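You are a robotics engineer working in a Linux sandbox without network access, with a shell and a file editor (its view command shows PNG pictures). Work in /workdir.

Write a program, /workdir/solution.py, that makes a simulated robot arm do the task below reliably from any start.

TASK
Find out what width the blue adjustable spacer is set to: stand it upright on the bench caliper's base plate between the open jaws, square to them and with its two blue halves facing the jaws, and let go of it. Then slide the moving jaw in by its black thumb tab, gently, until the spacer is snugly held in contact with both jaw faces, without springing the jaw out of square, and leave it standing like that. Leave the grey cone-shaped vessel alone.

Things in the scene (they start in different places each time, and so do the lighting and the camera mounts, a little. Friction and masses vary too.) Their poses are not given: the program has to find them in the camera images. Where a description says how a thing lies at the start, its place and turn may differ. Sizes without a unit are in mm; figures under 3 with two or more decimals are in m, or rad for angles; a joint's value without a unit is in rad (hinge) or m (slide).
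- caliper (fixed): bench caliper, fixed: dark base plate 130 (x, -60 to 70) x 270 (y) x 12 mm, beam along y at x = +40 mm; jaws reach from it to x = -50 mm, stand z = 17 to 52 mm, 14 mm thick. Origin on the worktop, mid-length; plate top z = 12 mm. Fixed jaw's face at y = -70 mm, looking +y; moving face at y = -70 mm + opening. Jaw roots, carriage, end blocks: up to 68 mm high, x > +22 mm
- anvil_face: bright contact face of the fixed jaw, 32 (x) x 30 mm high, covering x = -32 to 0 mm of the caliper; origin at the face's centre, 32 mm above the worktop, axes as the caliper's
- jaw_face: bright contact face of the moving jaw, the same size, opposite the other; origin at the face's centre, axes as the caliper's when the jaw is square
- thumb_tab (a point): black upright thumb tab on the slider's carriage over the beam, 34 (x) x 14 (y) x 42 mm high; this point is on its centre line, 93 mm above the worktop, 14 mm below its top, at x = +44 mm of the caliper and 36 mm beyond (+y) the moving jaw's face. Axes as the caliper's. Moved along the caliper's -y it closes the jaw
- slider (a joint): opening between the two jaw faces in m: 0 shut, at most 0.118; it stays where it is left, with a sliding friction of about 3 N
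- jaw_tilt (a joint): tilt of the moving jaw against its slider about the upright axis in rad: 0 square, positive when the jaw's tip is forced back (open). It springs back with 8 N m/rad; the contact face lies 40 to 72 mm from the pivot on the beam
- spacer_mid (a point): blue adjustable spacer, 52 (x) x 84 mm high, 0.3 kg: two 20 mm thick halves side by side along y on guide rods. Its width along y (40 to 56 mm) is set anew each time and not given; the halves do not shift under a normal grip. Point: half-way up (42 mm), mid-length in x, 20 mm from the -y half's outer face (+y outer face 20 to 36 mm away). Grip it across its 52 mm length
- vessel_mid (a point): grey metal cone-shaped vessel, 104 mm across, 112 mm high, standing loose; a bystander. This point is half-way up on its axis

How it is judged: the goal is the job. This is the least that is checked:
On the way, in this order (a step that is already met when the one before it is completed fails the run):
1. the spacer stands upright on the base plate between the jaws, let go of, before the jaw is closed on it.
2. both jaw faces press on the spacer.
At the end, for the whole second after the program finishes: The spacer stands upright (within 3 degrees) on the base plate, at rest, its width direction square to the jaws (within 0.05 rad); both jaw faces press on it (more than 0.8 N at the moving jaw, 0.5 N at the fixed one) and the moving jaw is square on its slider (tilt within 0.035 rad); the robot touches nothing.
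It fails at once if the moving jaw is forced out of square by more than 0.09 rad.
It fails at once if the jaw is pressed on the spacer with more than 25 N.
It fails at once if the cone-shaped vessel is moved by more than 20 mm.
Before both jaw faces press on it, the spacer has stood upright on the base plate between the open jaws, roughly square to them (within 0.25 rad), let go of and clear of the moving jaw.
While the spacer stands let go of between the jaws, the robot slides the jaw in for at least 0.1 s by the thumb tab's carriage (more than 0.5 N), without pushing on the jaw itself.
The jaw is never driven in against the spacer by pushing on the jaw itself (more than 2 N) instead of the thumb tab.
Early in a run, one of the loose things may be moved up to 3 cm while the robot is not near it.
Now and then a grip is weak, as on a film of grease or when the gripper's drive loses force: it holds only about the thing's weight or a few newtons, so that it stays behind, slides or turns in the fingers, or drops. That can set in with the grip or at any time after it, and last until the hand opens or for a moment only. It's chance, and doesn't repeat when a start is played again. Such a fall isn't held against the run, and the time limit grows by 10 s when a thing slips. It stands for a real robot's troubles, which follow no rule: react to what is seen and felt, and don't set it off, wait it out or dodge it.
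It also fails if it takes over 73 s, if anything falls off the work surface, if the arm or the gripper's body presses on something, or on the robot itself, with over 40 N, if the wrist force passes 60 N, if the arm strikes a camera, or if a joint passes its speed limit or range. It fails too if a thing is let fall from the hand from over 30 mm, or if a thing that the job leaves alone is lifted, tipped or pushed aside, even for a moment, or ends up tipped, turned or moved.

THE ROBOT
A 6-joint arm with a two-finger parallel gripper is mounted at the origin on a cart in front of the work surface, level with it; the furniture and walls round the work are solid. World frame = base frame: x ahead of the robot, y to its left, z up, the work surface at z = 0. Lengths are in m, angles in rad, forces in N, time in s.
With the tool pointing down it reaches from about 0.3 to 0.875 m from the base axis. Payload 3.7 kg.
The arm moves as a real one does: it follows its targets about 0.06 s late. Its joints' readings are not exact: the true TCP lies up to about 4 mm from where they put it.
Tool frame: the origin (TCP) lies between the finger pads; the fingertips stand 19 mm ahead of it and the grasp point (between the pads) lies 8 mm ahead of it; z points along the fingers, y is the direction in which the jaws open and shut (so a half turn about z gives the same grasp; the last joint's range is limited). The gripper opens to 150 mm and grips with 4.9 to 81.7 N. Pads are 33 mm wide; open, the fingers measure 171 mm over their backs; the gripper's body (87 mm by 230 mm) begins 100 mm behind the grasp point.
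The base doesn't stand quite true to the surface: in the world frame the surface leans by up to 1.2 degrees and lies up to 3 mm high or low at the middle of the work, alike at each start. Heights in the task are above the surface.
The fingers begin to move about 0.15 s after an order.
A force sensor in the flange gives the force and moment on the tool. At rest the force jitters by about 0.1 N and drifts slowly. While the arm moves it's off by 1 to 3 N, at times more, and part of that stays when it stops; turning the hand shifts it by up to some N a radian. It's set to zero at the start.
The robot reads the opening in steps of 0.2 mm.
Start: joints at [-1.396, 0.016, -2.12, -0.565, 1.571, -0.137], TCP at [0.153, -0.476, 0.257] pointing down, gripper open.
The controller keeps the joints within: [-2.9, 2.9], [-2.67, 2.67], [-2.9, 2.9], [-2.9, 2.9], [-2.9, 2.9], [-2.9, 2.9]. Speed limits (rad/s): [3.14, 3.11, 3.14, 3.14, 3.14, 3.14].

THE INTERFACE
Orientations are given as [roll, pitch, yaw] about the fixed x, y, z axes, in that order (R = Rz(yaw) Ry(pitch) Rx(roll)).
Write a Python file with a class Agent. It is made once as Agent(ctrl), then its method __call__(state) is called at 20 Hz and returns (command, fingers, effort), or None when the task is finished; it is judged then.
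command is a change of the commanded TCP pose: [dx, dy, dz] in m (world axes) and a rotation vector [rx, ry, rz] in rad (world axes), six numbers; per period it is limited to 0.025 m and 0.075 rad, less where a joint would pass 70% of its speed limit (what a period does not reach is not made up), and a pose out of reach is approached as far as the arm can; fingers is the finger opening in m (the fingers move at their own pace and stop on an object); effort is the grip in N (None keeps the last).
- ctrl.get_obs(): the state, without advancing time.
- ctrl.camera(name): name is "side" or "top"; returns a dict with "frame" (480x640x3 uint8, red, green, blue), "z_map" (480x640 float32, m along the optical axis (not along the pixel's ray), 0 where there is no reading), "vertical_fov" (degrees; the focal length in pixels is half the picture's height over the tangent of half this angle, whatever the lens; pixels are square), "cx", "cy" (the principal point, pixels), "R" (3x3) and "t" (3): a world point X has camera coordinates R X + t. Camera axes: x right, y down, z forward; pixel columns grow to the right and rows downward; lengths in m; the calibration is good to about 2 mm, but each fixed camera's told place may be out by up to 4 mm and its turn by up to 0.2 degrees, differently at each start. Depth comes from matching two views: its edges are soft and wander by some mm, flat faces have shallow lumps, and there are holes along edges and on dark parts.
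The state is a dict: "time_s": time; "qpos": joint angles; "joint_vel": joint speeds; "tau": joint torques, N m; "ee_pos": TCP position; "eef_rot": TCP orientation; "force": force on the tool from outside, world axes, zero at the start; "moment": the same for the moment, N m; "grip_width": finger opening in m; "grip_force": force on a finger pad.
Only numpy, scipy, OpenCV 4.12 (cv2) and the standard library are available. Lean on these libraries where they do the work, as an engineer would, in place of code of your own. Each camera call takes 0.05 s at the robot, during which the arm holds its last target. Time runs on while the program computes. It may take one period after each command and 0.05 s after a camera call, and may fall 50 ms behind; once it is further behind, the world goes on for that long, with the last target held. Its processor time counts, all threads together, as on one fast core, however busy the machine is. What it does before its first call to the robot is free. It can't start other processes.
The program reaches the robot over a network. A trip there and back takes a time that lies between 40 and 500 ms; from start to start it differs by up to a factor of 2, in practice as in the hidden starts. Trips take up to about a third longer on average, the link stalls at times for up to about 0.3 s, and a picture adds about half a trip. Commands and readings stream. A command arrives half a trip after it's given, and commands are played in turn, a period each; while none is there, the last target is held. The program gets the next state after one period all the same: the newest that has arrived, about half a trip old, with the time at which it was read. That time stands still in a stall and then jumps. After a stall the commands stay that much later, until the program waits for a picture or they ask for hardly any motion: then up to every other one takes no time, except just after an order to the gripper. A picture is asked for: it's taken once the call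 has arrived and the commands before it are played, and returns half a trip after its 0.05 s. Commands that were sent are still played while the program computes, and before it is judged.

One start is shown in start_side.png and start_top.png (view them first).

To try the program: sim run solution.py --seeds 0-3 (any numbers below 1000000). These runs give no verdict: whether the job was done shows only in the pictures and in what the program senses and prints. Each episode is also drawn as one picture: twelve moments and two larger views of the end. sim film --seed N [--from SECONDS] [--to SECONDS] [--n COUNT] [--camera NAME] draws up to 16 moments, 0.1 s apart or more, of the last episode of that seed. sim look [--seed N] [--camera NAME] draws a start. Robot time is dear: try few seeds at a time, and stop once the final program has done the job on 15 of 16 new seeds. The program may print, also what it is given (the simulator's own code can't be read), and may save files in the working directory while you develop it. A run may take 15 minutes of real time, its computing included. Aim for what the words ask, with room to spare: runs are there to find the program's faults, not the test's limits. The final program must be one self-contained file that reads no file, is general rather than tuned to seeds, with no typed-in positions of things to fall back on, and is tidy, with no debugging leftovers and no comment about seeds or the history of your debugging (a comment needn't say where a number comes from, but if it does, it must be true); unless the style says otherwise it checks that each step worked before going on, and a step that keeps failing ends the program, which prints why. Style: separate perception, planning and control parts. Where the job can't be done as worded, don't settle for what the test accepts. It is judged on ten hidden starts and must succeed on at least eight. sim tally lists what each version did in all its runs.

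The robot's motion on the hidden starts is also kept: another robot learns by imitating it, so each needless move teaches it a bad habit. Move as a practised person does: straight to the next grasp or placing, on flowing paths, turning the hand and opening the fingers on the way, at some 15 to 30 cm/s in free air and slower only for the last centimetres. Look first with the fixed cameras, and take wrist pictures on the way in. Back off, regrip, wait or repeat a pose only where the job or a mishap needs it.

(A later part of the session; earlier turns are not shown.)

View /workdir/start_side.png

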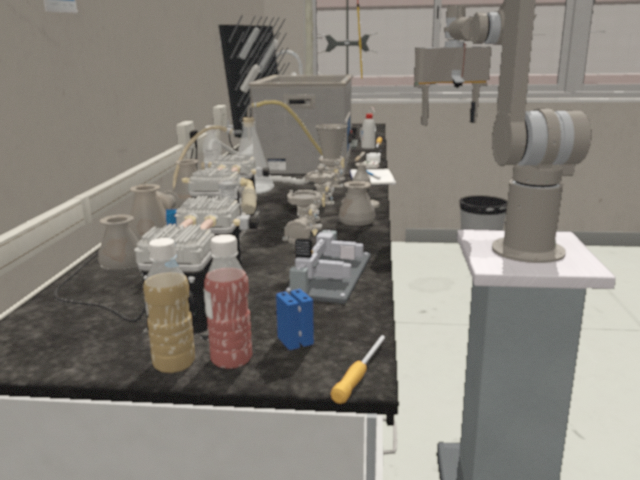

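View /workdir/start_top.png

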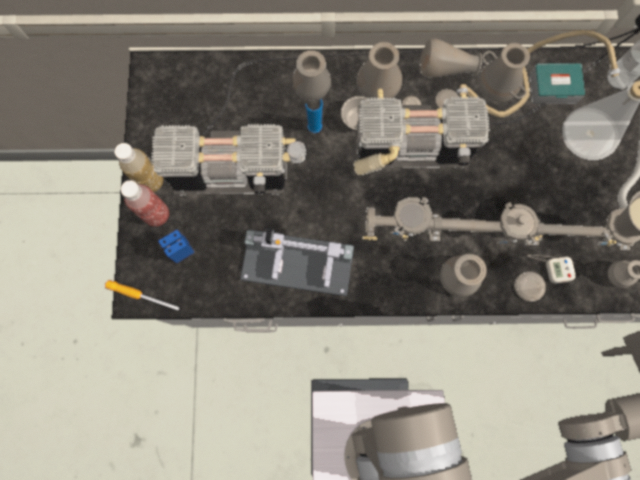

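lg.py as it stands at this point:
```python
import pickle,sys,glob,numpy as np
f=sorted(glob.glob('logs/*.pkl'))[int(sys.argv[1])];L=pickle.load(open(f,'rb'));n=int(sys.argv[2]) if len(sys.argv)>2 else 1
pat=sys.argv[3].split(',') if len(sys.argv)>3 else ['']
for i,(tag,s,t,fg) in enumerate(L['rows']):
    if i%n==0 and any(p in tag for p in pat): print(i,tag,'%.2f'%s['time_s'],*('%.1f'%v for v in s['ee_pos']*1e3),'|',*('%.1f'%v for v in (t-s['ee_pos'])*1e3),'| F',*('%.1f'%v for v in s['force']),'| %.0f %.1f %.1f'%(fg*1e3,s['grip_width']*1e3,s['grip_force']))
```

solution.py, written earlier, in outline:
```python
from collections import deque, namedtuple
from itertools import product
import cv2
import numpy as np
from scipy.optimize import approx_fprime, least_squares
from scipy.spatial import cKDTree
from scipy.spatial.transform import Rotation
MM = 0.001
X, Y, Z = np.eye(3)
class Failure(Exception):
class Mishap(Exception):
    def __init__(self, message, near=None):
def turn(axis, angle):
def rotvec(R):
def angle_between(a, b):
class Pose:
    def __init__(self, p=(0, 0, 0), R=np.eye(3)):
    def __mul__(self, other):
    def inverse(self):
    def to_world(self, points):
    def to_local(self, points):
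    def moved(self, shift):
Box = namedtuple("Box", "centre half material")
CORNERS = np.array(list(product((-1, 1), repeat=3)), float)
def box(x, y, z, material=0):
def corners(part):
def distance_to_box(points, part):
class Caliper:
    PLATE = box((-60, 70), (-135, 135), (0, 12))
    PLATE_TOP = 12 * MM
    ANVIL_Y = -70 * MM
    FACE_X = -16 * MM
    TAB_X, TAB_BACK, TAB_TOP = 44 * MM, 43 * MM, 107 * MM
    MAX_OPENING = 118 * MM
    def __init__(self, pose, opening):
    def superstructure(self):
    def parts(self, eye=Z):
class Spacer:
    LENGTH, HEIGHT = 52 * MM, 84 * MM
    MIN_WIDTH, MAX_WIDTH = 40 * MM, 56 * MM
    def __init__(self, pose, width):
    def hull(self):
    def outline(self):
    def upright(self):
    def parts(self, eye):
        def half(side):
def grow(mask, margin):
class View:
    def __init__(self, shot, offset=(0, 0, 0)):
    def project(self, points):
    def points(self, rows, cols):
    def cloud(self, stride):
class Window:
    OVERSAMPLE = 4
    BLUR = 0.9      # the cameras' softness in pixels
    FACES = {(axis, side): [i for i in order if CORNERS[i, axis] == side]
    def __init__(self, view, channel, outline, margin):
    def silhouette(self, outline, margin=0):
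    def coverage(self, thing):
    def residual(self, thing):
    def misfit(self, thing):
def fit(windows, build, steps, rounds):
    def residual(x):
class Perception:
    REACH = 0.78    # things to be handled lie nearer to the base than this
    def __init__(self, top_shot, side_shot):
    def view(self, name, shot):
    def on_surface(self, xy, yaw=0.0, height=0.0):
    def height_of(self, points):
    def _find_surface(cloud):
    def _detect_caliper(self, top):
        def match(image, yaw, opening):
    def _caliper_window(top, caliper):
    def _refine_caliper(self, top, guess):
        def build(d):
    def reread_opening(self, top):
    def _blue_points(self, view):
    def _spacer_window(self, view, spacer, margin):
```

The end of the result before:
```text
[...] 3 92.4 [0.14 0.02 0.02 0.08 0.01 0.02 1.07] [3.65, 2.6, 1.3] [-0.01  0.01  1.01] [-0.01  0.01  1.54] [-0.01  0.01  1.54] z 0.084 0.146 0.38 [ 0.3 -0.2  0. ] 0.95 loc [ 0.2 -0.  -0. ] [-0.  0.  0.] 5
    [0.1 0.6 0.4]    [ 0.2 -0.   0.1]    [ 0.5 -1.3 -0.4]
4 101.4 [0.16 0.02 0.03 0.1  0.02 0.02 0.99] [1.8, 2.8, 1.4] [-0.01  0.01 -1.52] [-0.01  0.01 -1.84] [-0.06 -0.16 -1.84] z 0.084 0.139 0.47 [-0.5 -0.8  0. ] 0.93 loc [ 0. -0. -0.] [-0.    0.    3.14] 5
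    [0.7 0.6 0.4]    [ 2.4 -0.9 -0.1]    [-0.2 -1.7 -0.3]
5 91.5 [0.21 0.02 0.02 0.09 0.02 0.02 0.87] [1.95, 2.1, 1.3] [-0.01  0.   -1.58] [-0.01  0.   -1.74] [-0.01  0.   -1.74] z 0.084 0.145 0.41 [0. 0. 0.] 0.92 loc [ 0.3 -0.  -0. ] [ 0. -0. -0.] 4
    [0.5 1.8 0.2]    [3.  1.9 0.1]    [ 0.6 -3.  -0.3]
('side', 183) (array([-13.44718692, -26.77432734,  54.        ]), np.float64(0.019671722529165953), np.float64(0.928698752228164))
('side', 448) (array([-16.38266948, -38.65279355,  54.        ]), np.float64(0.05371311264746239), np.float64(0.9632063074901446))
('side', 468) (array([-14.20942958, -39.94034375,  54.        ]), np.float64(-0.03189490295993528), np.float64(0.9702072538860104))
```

```bash
cd /workdir; sim run dev.py --seeds 1-3
```

```text
seed 1: ran (18.53 s, 1.28 s of it while the program computed)
  peaks (forces smoothed over 0.04 s; joint_speed as a share of its limit): {'wrist_N': 12.67, 'joint_speed': 0.34}
  printed:
      track [-0.2 -0.8  0. ] 0.23 0.94
      track [-1.7 11.9 -0.1] 0.03 0.91
      push touch 20.7 stroke 50.3/49.9 sliding 3.3 peak 7.8 pad 3.8
      track [-1.1 10.2 -0.1] 0.03 0.9
    Done: the caliper reads 47.1 mm (the top camera made the spacer 47.4 mm wide).
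      after: open 46.3 [-17.  -46.2  54. ] gap 0.1 [ 0.     0.    -3.141]
    /workdir/logs/1799218276232.pkl
seed 2: ran (19.06 s, 1.43 s of it while the program computed)
  peaks (forces smoothed over 0.04 s; joint_speed as a share of its limit): {'wrist_N': 15.13, 'joint_speed': 0.57}
  printed:
      track [15.  12.8 -0.2] -0.06 0.89
      track [-0.1 -0.1  0. ] 0.0 0.89
    3.2 s: the spacer has been moved.
      track [ 3.4 -4.4  0. ] 0.09 0.96
      push touch 16.3 stroke 52.6/49.5 sliding 4.0 peak 9.5 pad 4.6
      track [ 1.9 -0.  -0. ] 0.05 0.98
    Done: the caliper reads 48.7 mm (the top camera made the spacer 51.8 mm wide).
      after: open 49.0 [-11.9 -46.5  54. ] gap -2.4 [ 0.     0.    -3.141]
    /workdir/logs/1799218281039.pkl
seed 3: ran (20.28 s, 1.27 s of it while the program computed)
  peaks (forces smoothed over 0.04 s; joint_speed as a share of its limit): {'wrist_N': 21.52, 'joint_speed': 0.33}
  printed:
      track [21.3 -7.9 -0.1] 0.01 0.96
      track [-0. -0.  0.] 0.0 0.96
    4.8 s: the spacer has been moved.
      track [-1.4  5.3 -0.1] 0.08 0.95
      push touch 11.8 stroke 46.0/44.7 sliding 4.1 peak 8.4 pad 4.1
      track [-1.5  3.5 -0. ] 0.04 0.96
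    Done: the caliper reads 46.5 mm (the top camera made the spacer 47.7 mm wide).
      after: open 46.0 [-15.3 -46.1  54. ] gap 0.0 [ 0.     0.    -0.001]
    /workdir/logs/1799218276793.pkl
seed 1 drawn, picture: /workdir/pics/film_10_1.png
seed 2 drawn, picture: /workdir/pics/film_10_2.png
seed 3 drawn, picture: /workdir/pics/film_10_3.png
3 run
```

```bash
cd /workdir; cat > t7.py <<'E'
from solution import *
import pickle,glob,sys
rows=[]
for fn in sys.argv[1:]:
  L=pickle.load(open(fn,'rb'));sh=L['shots']
  S=Perception(sh[0][2],sh[1][2]);C=S.caliper
  v=S.view('top',sh[-2][2]);f=S.locate_spacer(v,S.view('side',sh[-1][2]));w=Window(v,v.blue,f.outline,8)
  g=fit([w],lambda d:Spacer(f.pose*Pose([d[0],d[1],0],turn(Z,d[2])),f.width+d[3]),np.array([.0007,.0007,.03,.001]),20)
  print(S.spacer.width,g.width,C.pose.to_local(g.pose.p),S.offsets)
  x,y=np.mgrid[45:-45:-1/6,50:-50:-1/6]/1000;o=[]
  for vv,P,z in((S.view('top',sh[0][2]),S.spacer.pose,.042),(v,C.pose*Pose([-.016,-.045,0]),.096),(v,C.pose*Pose([-.016,-.045,0]),.049)):
    im=cv2.remap(vv.rgb,vv.project(P.to_world(np.dstack([x,y,x*0+z]))).astype('f4'),None,cv2.INTER_CUBIC)
    for j in range(0,600,30): im[::6,j]=(255,0,0) if (j%150==0) else (0,200,0)
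    o.append(im)
  rows.append(np.hstack(o))
cv2.imwrite('a.png',np.vstack(rows)[...,::-1])
E
python3 t7.py logs/1799218276232.pkl logs/1799218281039.pkl logs/1799218276793.pkl; python3 lg.py -1 1 touch,grip,release,close_jaw | awk 'NR%2'
```

View /workdir/a.png

```text
0.04743720344780948 0.04702148999684178 [-0.01702943 -0.04631822  0.05398713] {'top': array([-3.22442920e-05, -2.82504124e-06,  3.27856416e-03]), 'side': array([-7.69100043e-05,  1.24868511e-03, -3.88615003e-03])}
0.05179306472090988 0.050878804279830485 [-0.01196255 -0.04642866  0.05397678] {'top': array([0.00132516, 0.00013517, 0.00042251]), 'side': array([-0.00112267, -0.0021265 ,  0.00635325])}
0.0477173349829829 0.04725824905790784 [-0.01475268 -0.04615973  0.05399381] {'top': array([ 2.57088275e-04,  3.27548697e-05, -1.97997798e-03]), 'side': array([-0.00038654,  0.00097858, -0.00315781])}
57 move_spacer/grip/wait 4.15 447.0 -151.4 78.6 | 0.3 -0.2 -0.8 | F -3.4 -1.3 -0.6 | 32 95.9 0.0
59 move_spacer/grip/wait 4.26 447.0 -151.4 76.4 | 0.3 -0.2 1.4 | F -2.2 -1.3 0.7 | 32 95.9 0.0
61 move_spacer/grip/wait 4.35 447.6 -151.7 77.5 | -0.2 0.0 0.2 | F -2.4 -1.2 0.2 | 32 94.8 0.0
63 move_spacer/grip/wait 4.46 447.9 -151.9 78.4 | -0.5 0.2 -0.6 | F -2.3 -0.9 0.6 | 32 79.6 0.0
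65 move_spacer/grip/wait 4.56 447.8 -151.8 78.4 | -0.5 0.2 -0.7 | F -2.1 -1.0 0.5 | 32 62.3 0.0
113 move_spacer/touch_down 6.96 436.7 136.0 98.3 | -0.1 0.5 -6.1 | F -0.3 -0.8 -2.8 | 32 52.5 14.7
115 move_spacer/touch_down 7.05 435.8 135.8 92.6 | 0.8 0.7 -1.8 | F -1.0 -1.1 -3.8 | 32 52.5 14.7
117 move_spacer/touch_down 7.15 436.3 136.0 92.0 | 0.3 0.6 -2.6 | F -0.7 -1.0 -2.6 | 32 52.5 14.7
119 move_spacer/touch_down 7.25 437.5 136.3 92.1 | -0.9 0.2 -4.1 | F -1.6 -1.2 -2.8 | 32 52.5 14.7
121 move_spacer/touch_down 7.35 437.2 136.4 90.2 | -0.6 0.2 -3.6 | F -1.5 -0.7 -3.2 | 32 52.5 14.7
123 move_spacer/touch_down 7.45 436.8 136.4 88.3 | -0.2 0.2 -3.1 | F -0.9 -1.2 -3.1 | 32 52.5 14.7
125 move_spacer/release/wait 7.55 437.6 136.6 87.5 | -1.0 -0.1 -1.0 | F -3.6 -1.6 9.5 | 68 52.5 14.7
127 move_spacer/release/wait 7.66 438.3 136.8 87.5 | -1.7 -0.2 -1.0 | F 0.0 -1.1 6.5 | 68 52.5 14.7
129 move_spacer/release/wait 7.75 437.9 136.7 87.5 | -1.3 -0.1 -1.0 | F 0.6 -1.2 3.9 | 68 52.5 14.7
160 close_jaw/_r/run 9.30 529.4 252.4 108.4 | -0.0 -0.4 -5.9 | F -0.3 -1.3 0.1 | 0 0.4 0.0
162 close_jaw/_r/run 9.56 529.1 252.4 102.3 | -0.7 -4.1 0.2 | F -1.1 -1.6 0.3 | 0 0.4 0.0
164 close_jaw/_r/run 9.62 529.3 252.3 102.7 | -2.0 -8.4 -0.1 | F -1.0 -0.8 0.2 | 0 0.4 0.0
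166 close_jaw/_r/run 9.76 528.3 248.7 102.9 | -2.2 -9.1 -0.3 | F -1.2 -1.6 -0.1 | 0 0.4 0.0
168 close_jaw/_r/run 9.86 528.0 246.9 103.0 | -3.1 -11.6 -0.3 | F -0.3 -0.3 -0.3 | 0 0.4 0.0
170 close_jaw/_r/run 9.96 526.8 242.4 102.8 | -3.0 -11.4 -0.1 | F -0.8 -1.4 -0.1 | 0 0.4 0.0
172 close_jaw/_r/run 10.07 525.4 237.3 102.8 | -2.7 -10.7 -0.1 | F -0.8 -1.0 0.5 | 0 0.4 0.0
174 close_jaw/_r/run 10.16 524.4 233.7 103.0 | -2.9 -11.4 -0.2 | F 1.0 2.2 -2.7 | 0 0.4 1.6
176 close_jaw/_r/run 10.27 523.2 229.1 103.0 | -2.9 -11.2 -0.2 | F 1.3 1.6 -2.4 | 0 0.4 1.6
178 close_jaw/_r/run 10.36 522.1 225.0 103.1 | -2.9 -11.5 -0.1 | F 0.9 1.8 -1.7 | 0 0.4 1.6
180 close_jaw/_r/run 10.46 520.9 220.6 103.1 | -2.9 -11.4 -0.1 | F 0.2 2.4 -1.4 | 0 0.4 1.6
182 close_jaw/_r/run 10.56 519.8 216.1 103.1 | -2.9 -11.3 -0.1 | F -0.0 2.5 -1.3 | 0 0.4 1.6
184 close_jaw/_r/run 10.66 518.6 211.7 103.2 | -2.8 -11.0 -0.1 | F 0.3 3.2 -1.3 | 0 0.4 1.6
186 close_jaw/_r/run 10.76 517.4 207.3 103.2 | -2.4 -9.7 -0.1 | F -0.7 3.0 -0.9 | 0 0.4 1.6
188 close_jaw/_r/run 10.87 516.1 202.6 103.2 | -1.7 -7.0 -0.1 | F -1.6 2.5 -0.3 | 0 0.4 1.6
190 close_jaw/_r/run 10.97 515.2 198.9 103.2 | -1.1 -4.6 -0.1 | F -1.8 2.9 0.1 | 0 0.4 1.6
192 close_jaw/_r/run 11.06 514.6 196.6 103.3 | -0.8 -3.3 -0.2 | F -1.9 3.2 0.1 | 0 0.4 1.9
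194 close_jaw/_r/run 11.17 514.1 194.9 103.3 | -0.5 -2.2 -0.2 | F -2.5 3.9 0.4 | 0 0.4 1.9
196 close_jaw/_r/run 11.26 513.8 193.9 103.3 | -0.3 -1.6 -0.2 | F -2.5 3.8 0.7 | 0 0.4 1.9
198 close_jaw/_r/run 11.36 513.6 193.1 103.3 | -0.2 -1.2 -0.1 | F -3.0 3.4 0.6 | 0 0.4 1.9
200 close_jaw/_r/run 11.47 513.5 192.5 103.3 | -0.2 -1.0 -0.1 | F -3.3 3.6 0.9 | 0 0.4 1.9
202 close_jaw/_r/run 11.57 513.4 192.1 103.3 | -0.1 -1.0 -0.1 | F -3.4 3.5 0.6 | 0 0.4 1.9
204 close_jaw/_r/run 11.66 513.3 191.8 103.3 | -0.2 -1.1 -0.1 | F -3.3 3.9 1.0 | 0 0.4 1.9
206 close_jaw/_r/run 11.77 513.2 191.4 103.3 | -0.2 -1.0 -0.2 | F -3.1 3.9 1.0 | 0 0.4 1.9
208 close_jaw/_r/run 11.87 513.1 191.0 103.3 | -0.1 -1.1 -0.1 | F -2.6 3.9 0.9 | 0 0.4 1.9
210 close_jaw/_r/run 11.97 513.0 190.6 103.3 | -0.2 -1.0 -0.2 | F -2.9 3.9 1.2 | 0 0.4 1.9
212 close_jaw/_r/run 12.07 512.9 190.2 103.3 | -0.1 -1.0 -0.1 | F -2.7 3.6 0.8 | 0 0.4 1.9
214 close_jaw/_r/run 12.17 512.7 189.8 103.3 | -0.1 -1.0 -0.1 | F -2.8 4.3 0.4 | 0 0.4 1.9
216 close_jaw/_r/run 12.26 512.7 189.5 103.3 | -0.2 -1.1 -0.2 | F -2.8 3.5 0.9 | 0 0.4 1.9
218 close_jaw/_r/run 12.35 512.6 189.1 103.3 | -0.2 -1.1 -0.1 | F -2.5 3.6 0.8 | 0 0.4 1.9
220 close_jaw/_r/run 12.46 512.5 188.7 103.3 | -0.2 -1.1 -0.1 | F -2.4 3.6 0.8 | 0 0.4 1.9
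222 close_jaw/_r/run 12.57 512.4 188.3 103.4 | -0.2 -1.0 -0.2 | F -2.6 3.6 0.5 | 0 0.4 1.9
224 close_jaw/_r/run 12.66 512.3 187.9 103.4 | -0.2 -1.1 -0.1 | F -2.9 3.6 0.9 | 0 0.4 1.9
226 close_jaw/_r/run 12.76 512.1 187.5 103.4 | -0.1 -1.1 -0.1 | F -3.1 3.4 1.0 | 0 0.4 1.9
228 close_jaw/_r/run 12.86 512.0 187.1 103.3 | -0.2 -1.1 -0.1 | F -3.1 3.7 0.8 | 0 0.4 1.9
230 close_jaw/_r/run 12.96 511.9 186.8 103.4 | -0.1 -1.1 -0.1 | F -2.6 3.6 0.8 | 0 0.4 1.9
232 close_jaw/_r/run 13.07 511.8 186.3 103.4 | -0.1 -1.0 -0.1 | F -2.9 3.7 0.5 | 0 0.4 1.9
234 close_jaw/_r/run 13.17 511.7 185.9 103.4 | -0.1 -1.0 -0.1 | F -3.1 3.7 1.2 | 0 0.4 1.9
236 close_jaw/_r/run 13.26 511.6 185.6 103.4 | -0.1 -1.1 -0.1 | F -3.3 4.1 1.1 | 0 0.4 1.9
238 close_jaw/_r/run 13.37 511.5 185.2 103.4 | -0.1 -1.1 -0.1 | F -2.8 4.9 0.1 | 0 0.4 2.5
240 close_jaw/_r/run 13.47 511.4 185.0 103.4 | -0.2 -1.3 -0.2 | F -2.3 5.7 -0.6 | 0 0.4 3.0
242 close_jaw/_r/run 13.57 511.4 184.8 103.4 | -0.2 -1.4 -0.2 | F -1.8 6.7 -1.5 | 0 0.4 3.5
244 close_jaw/_r/run 13.67 511.3 184.6 103.5 | -0.2 -1.2 -0.2 | F -0.2 7.2 -2.4 | 0 0.4 3.9
246 close_jaw/_r/run 13.77 511.3 184.4 103.5 | -0.1 -1.0 -0.2 | F 0.6 8.1 -3.8 | 0 0.4 4.4
248 close_jaw/follow 13.87 511.2 184.3 103.5 | 0.2 0.1 -0.2 | F 1.2 8.3 -3.9 | 0 0.4 4.6
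250 close_jaw/follow 13.97 511.2 184.2 103.5 | 1.7 5.7 -0.2 | F 1.0 8.2 -3.6 | 0 0.4 4.6
252 close_jaw/follow 14.06 511.2 184.3 103.5 | 3.2 11.3 3.2 | F -0.7 3.6 -5.2 | 0 0.4 2.4
254 close_jaw/follow 14.16 512.9 186.7 104.1 | 1.9 10.2 11.3 | F 0.3 -2.1 0.6 | 0 0.4 0.0
256 close_jaw/follow 14.26 514.8 193.5 106.3 | -0.0 3.4 22.8 | F -0.7 -0.6 -0.7 | 0 0.4 0.0
258 close_jaw/follow 14.36 514.5 196.0 112.8 | 0.3 0.9 28.4 | F -0.6 -1.4 -1.3 | 0 0.4 0.0
260 close_jaw/follow 14.47 514.4 196.1 127.6 | 0.4 0.8 19.4 | F -1.4 -1.4 -0.6 | 0 0.4 0.0
```

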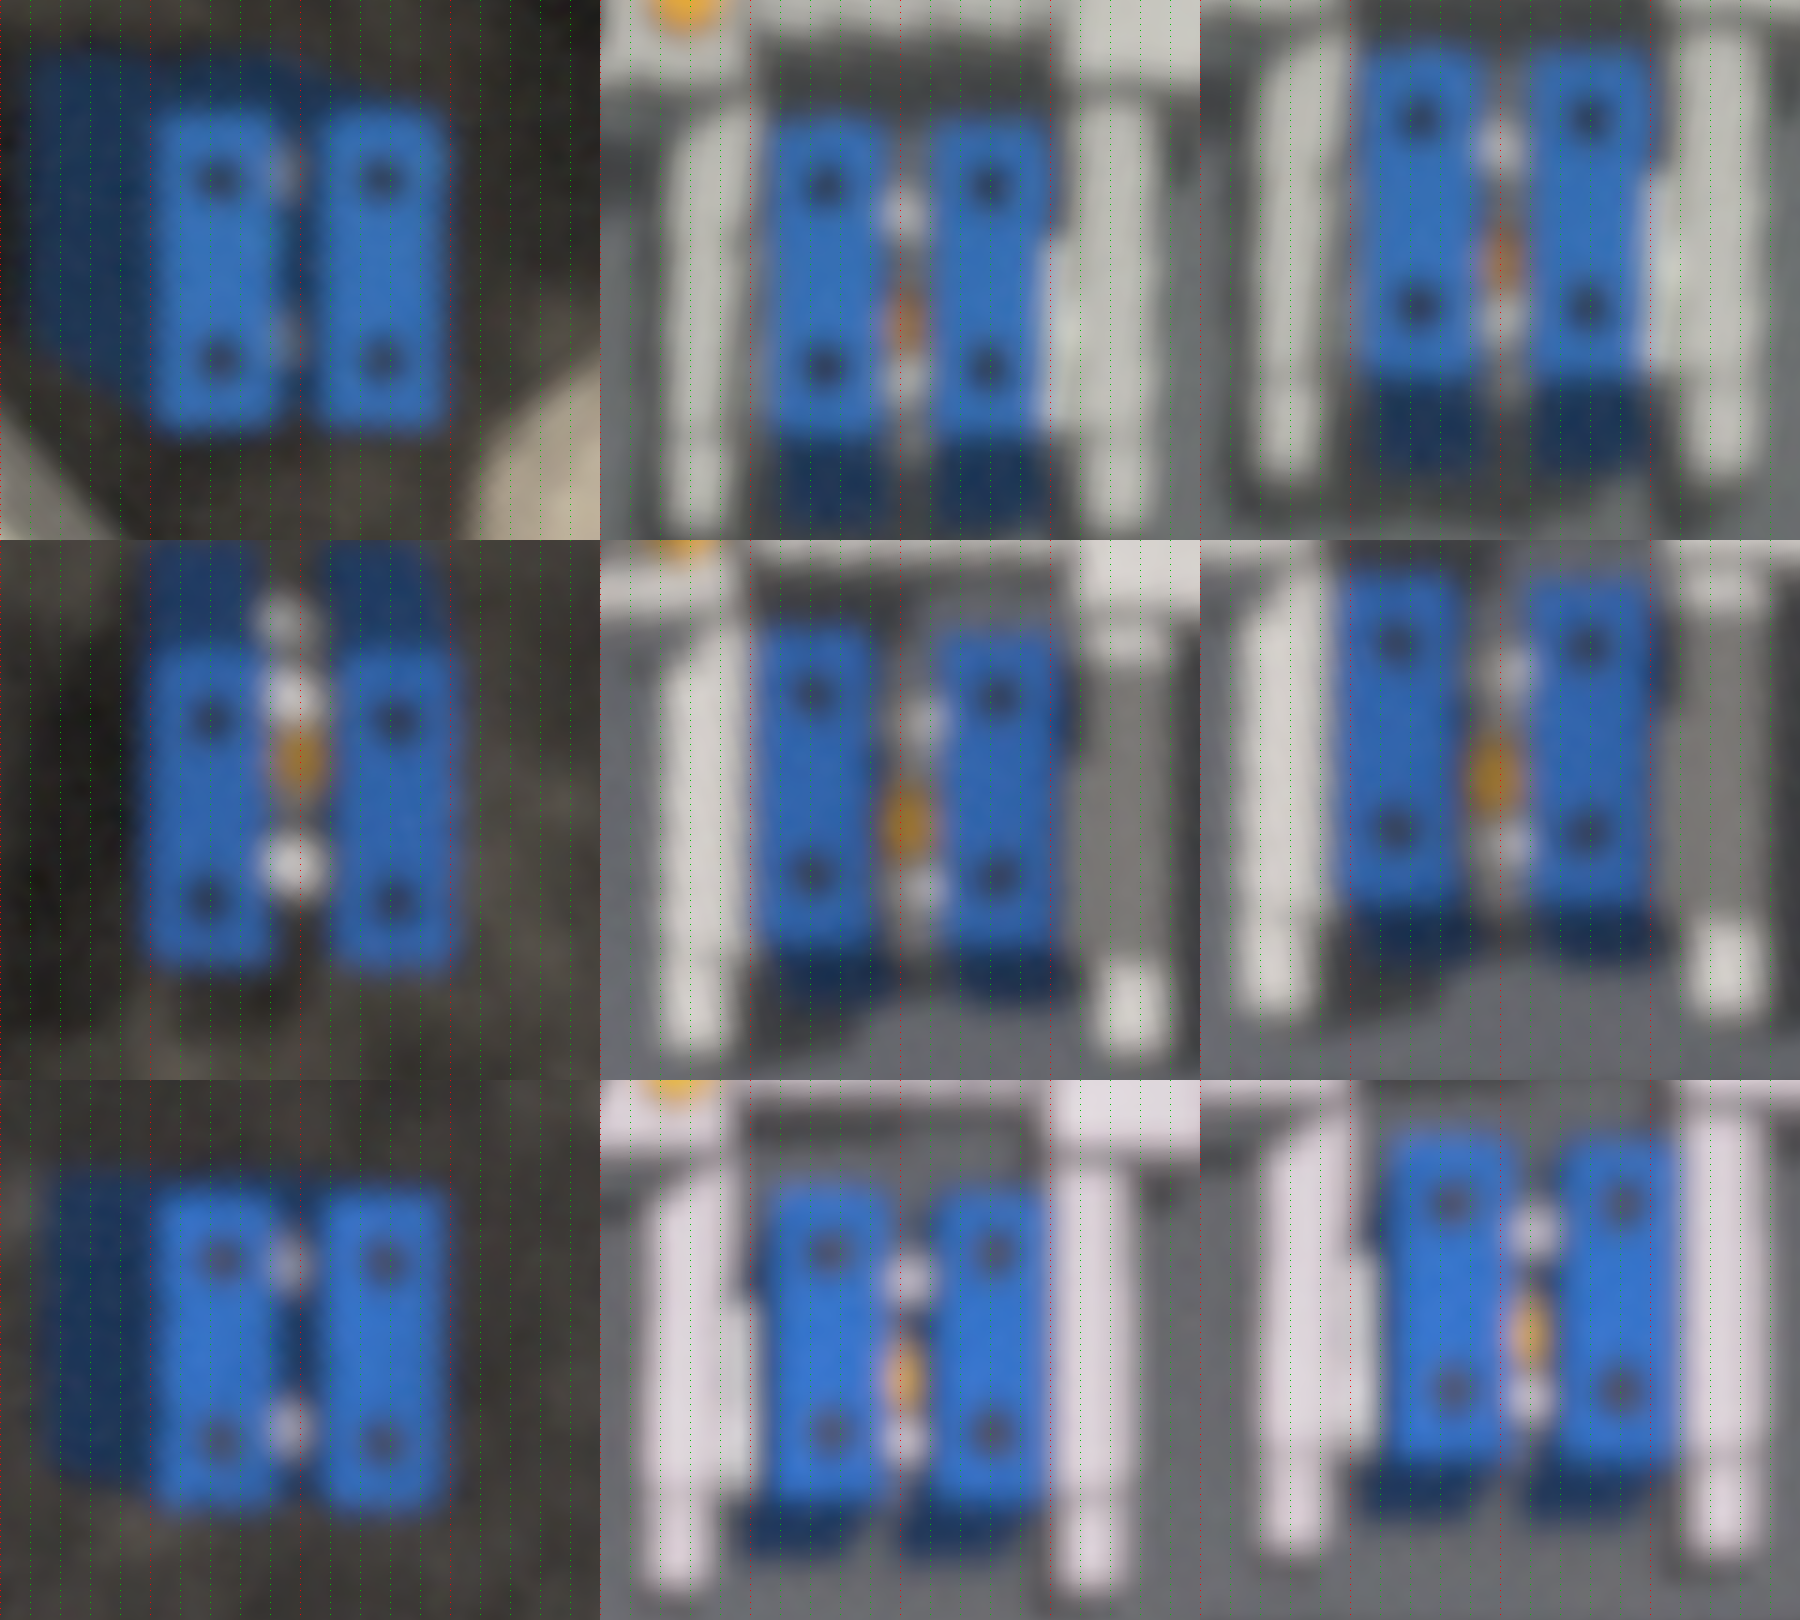

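```bash
cd /workdir; cat > t8.py <<'E'
from solution import *
import pickle
truth=[108.2,97.3,103.6,93.3,0,0];out=[]
for i in range(6):
    d=pickle.load(open(f'data/s{i}.pkl','rb'));S=Perception(d['top'],d['side']);v=S.view('top',d['top']);C=S.caliper
    r=[]
    for mode in range(4):
        w=S._caliper_window(v,C);pl=np.median(w.image[w.used]);hi=np.percentile(w.image[w.used],92)
        if mode in(1,2): w.image=np.maximum(w.image,pl)
        if mode==3: w.image=(w.image/255)**2.2*400
        g=fit([w],lambda x:Caliper(C.pose*Pose([x[0],x[1],x[4]*(mode==2)],turn(Z,x[2])),C.opening+x[3]),np.array([.001,.001,.01,.001,.005]),20)
        r.append('%.1f (dy %.1f dz %.1f mf %.2f)'%(g.opening*1e3,*C.pose.to_local(g.pose.p)[1:]*1e3,w.misfit(g)))
        if mode==1 and i<4:
            e=np.zeros_like(w.image);e[w.used]=w.residual(g);a=np.hstack([w.image,(w.image-e)*w.used,128+2*e]);a=cv2.resize(np.clip(a,0,255).astype('u1'),None,fx=4.5,fy=4.5,interpolation=0)
            b=np.zeros((380,1800),'u1');a=a[:380,:1800];b[:a.shape[0],:a.shape[1]]=a;out.append(b)
    print(i,truth[i],r)
cv2.imwrite('a.png',np.vstack(out))
E
OMP_NUM_THREADS=1 python3 t8.py
```

View /workdir/a.png

```text
0 108.2 ['104.3 (dy 0.0 dz 0.0 mf 0.05)', '104.3 (dy 0.0 dz 0.0 mf 0.05)', '106.1 (dy 1.3 dz -15.9 mf 0.04)', '104.3 (dy 0.0 dz -0.0 mf 0.06)']
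1 97.3 ['97.1 (dy 0.1 dz -0.0 mf 0.06)', '97.0 (dy 0.1 dz -0.0 mf 0.07)', '98.1 (dy 0.1 dz -14.0 mf 0.07)', '96.9 (dy 0.1 dz -0.0 mf 0.07)']
2 103.6 ['101.1 (dy 0.1 dz -0.0 mf 0.12)', '101.5 (dy -0.1 dz -0.0 mf 0.08)', '102.3 (dy 0.2 dz -7.7 mf 0.08)', '101.3 (dy -0.0 dz 0.0 mf 0.10)']
3 93.3 ['92.4 (dy 0.0 dz 0.0 mf 0.05)', '92.2 (dy 0.1 dz 0.0 mf 0.05)', '92.6 (dy -0.3 dz -3.9 mf 0.05)', '92.3 (dy 0.1 dz -0.0 mf 0.06)']
4 0 ['101.4 (dy -0.0 dz 0.0 mf 0.04)', '101.6 (dy 0.0 dz -0.0 mf 0.04)', '102.3 (dy 0.4 dz -7.4 mf 0.04)', '101.6 (dy -0.2 dz 0.0 mf 0.04)']
5 0 ['91.5 (dy -0.0 dz 0.0 mf 0.04)', '91.4 (dy 0.1 dz -0.0 mf 0.04)', '93.0 (dy -0.3 dz -19.5 mf 0.04)', '90.7 (dy 0.3 dz 0.0 mf 0.05)']
```

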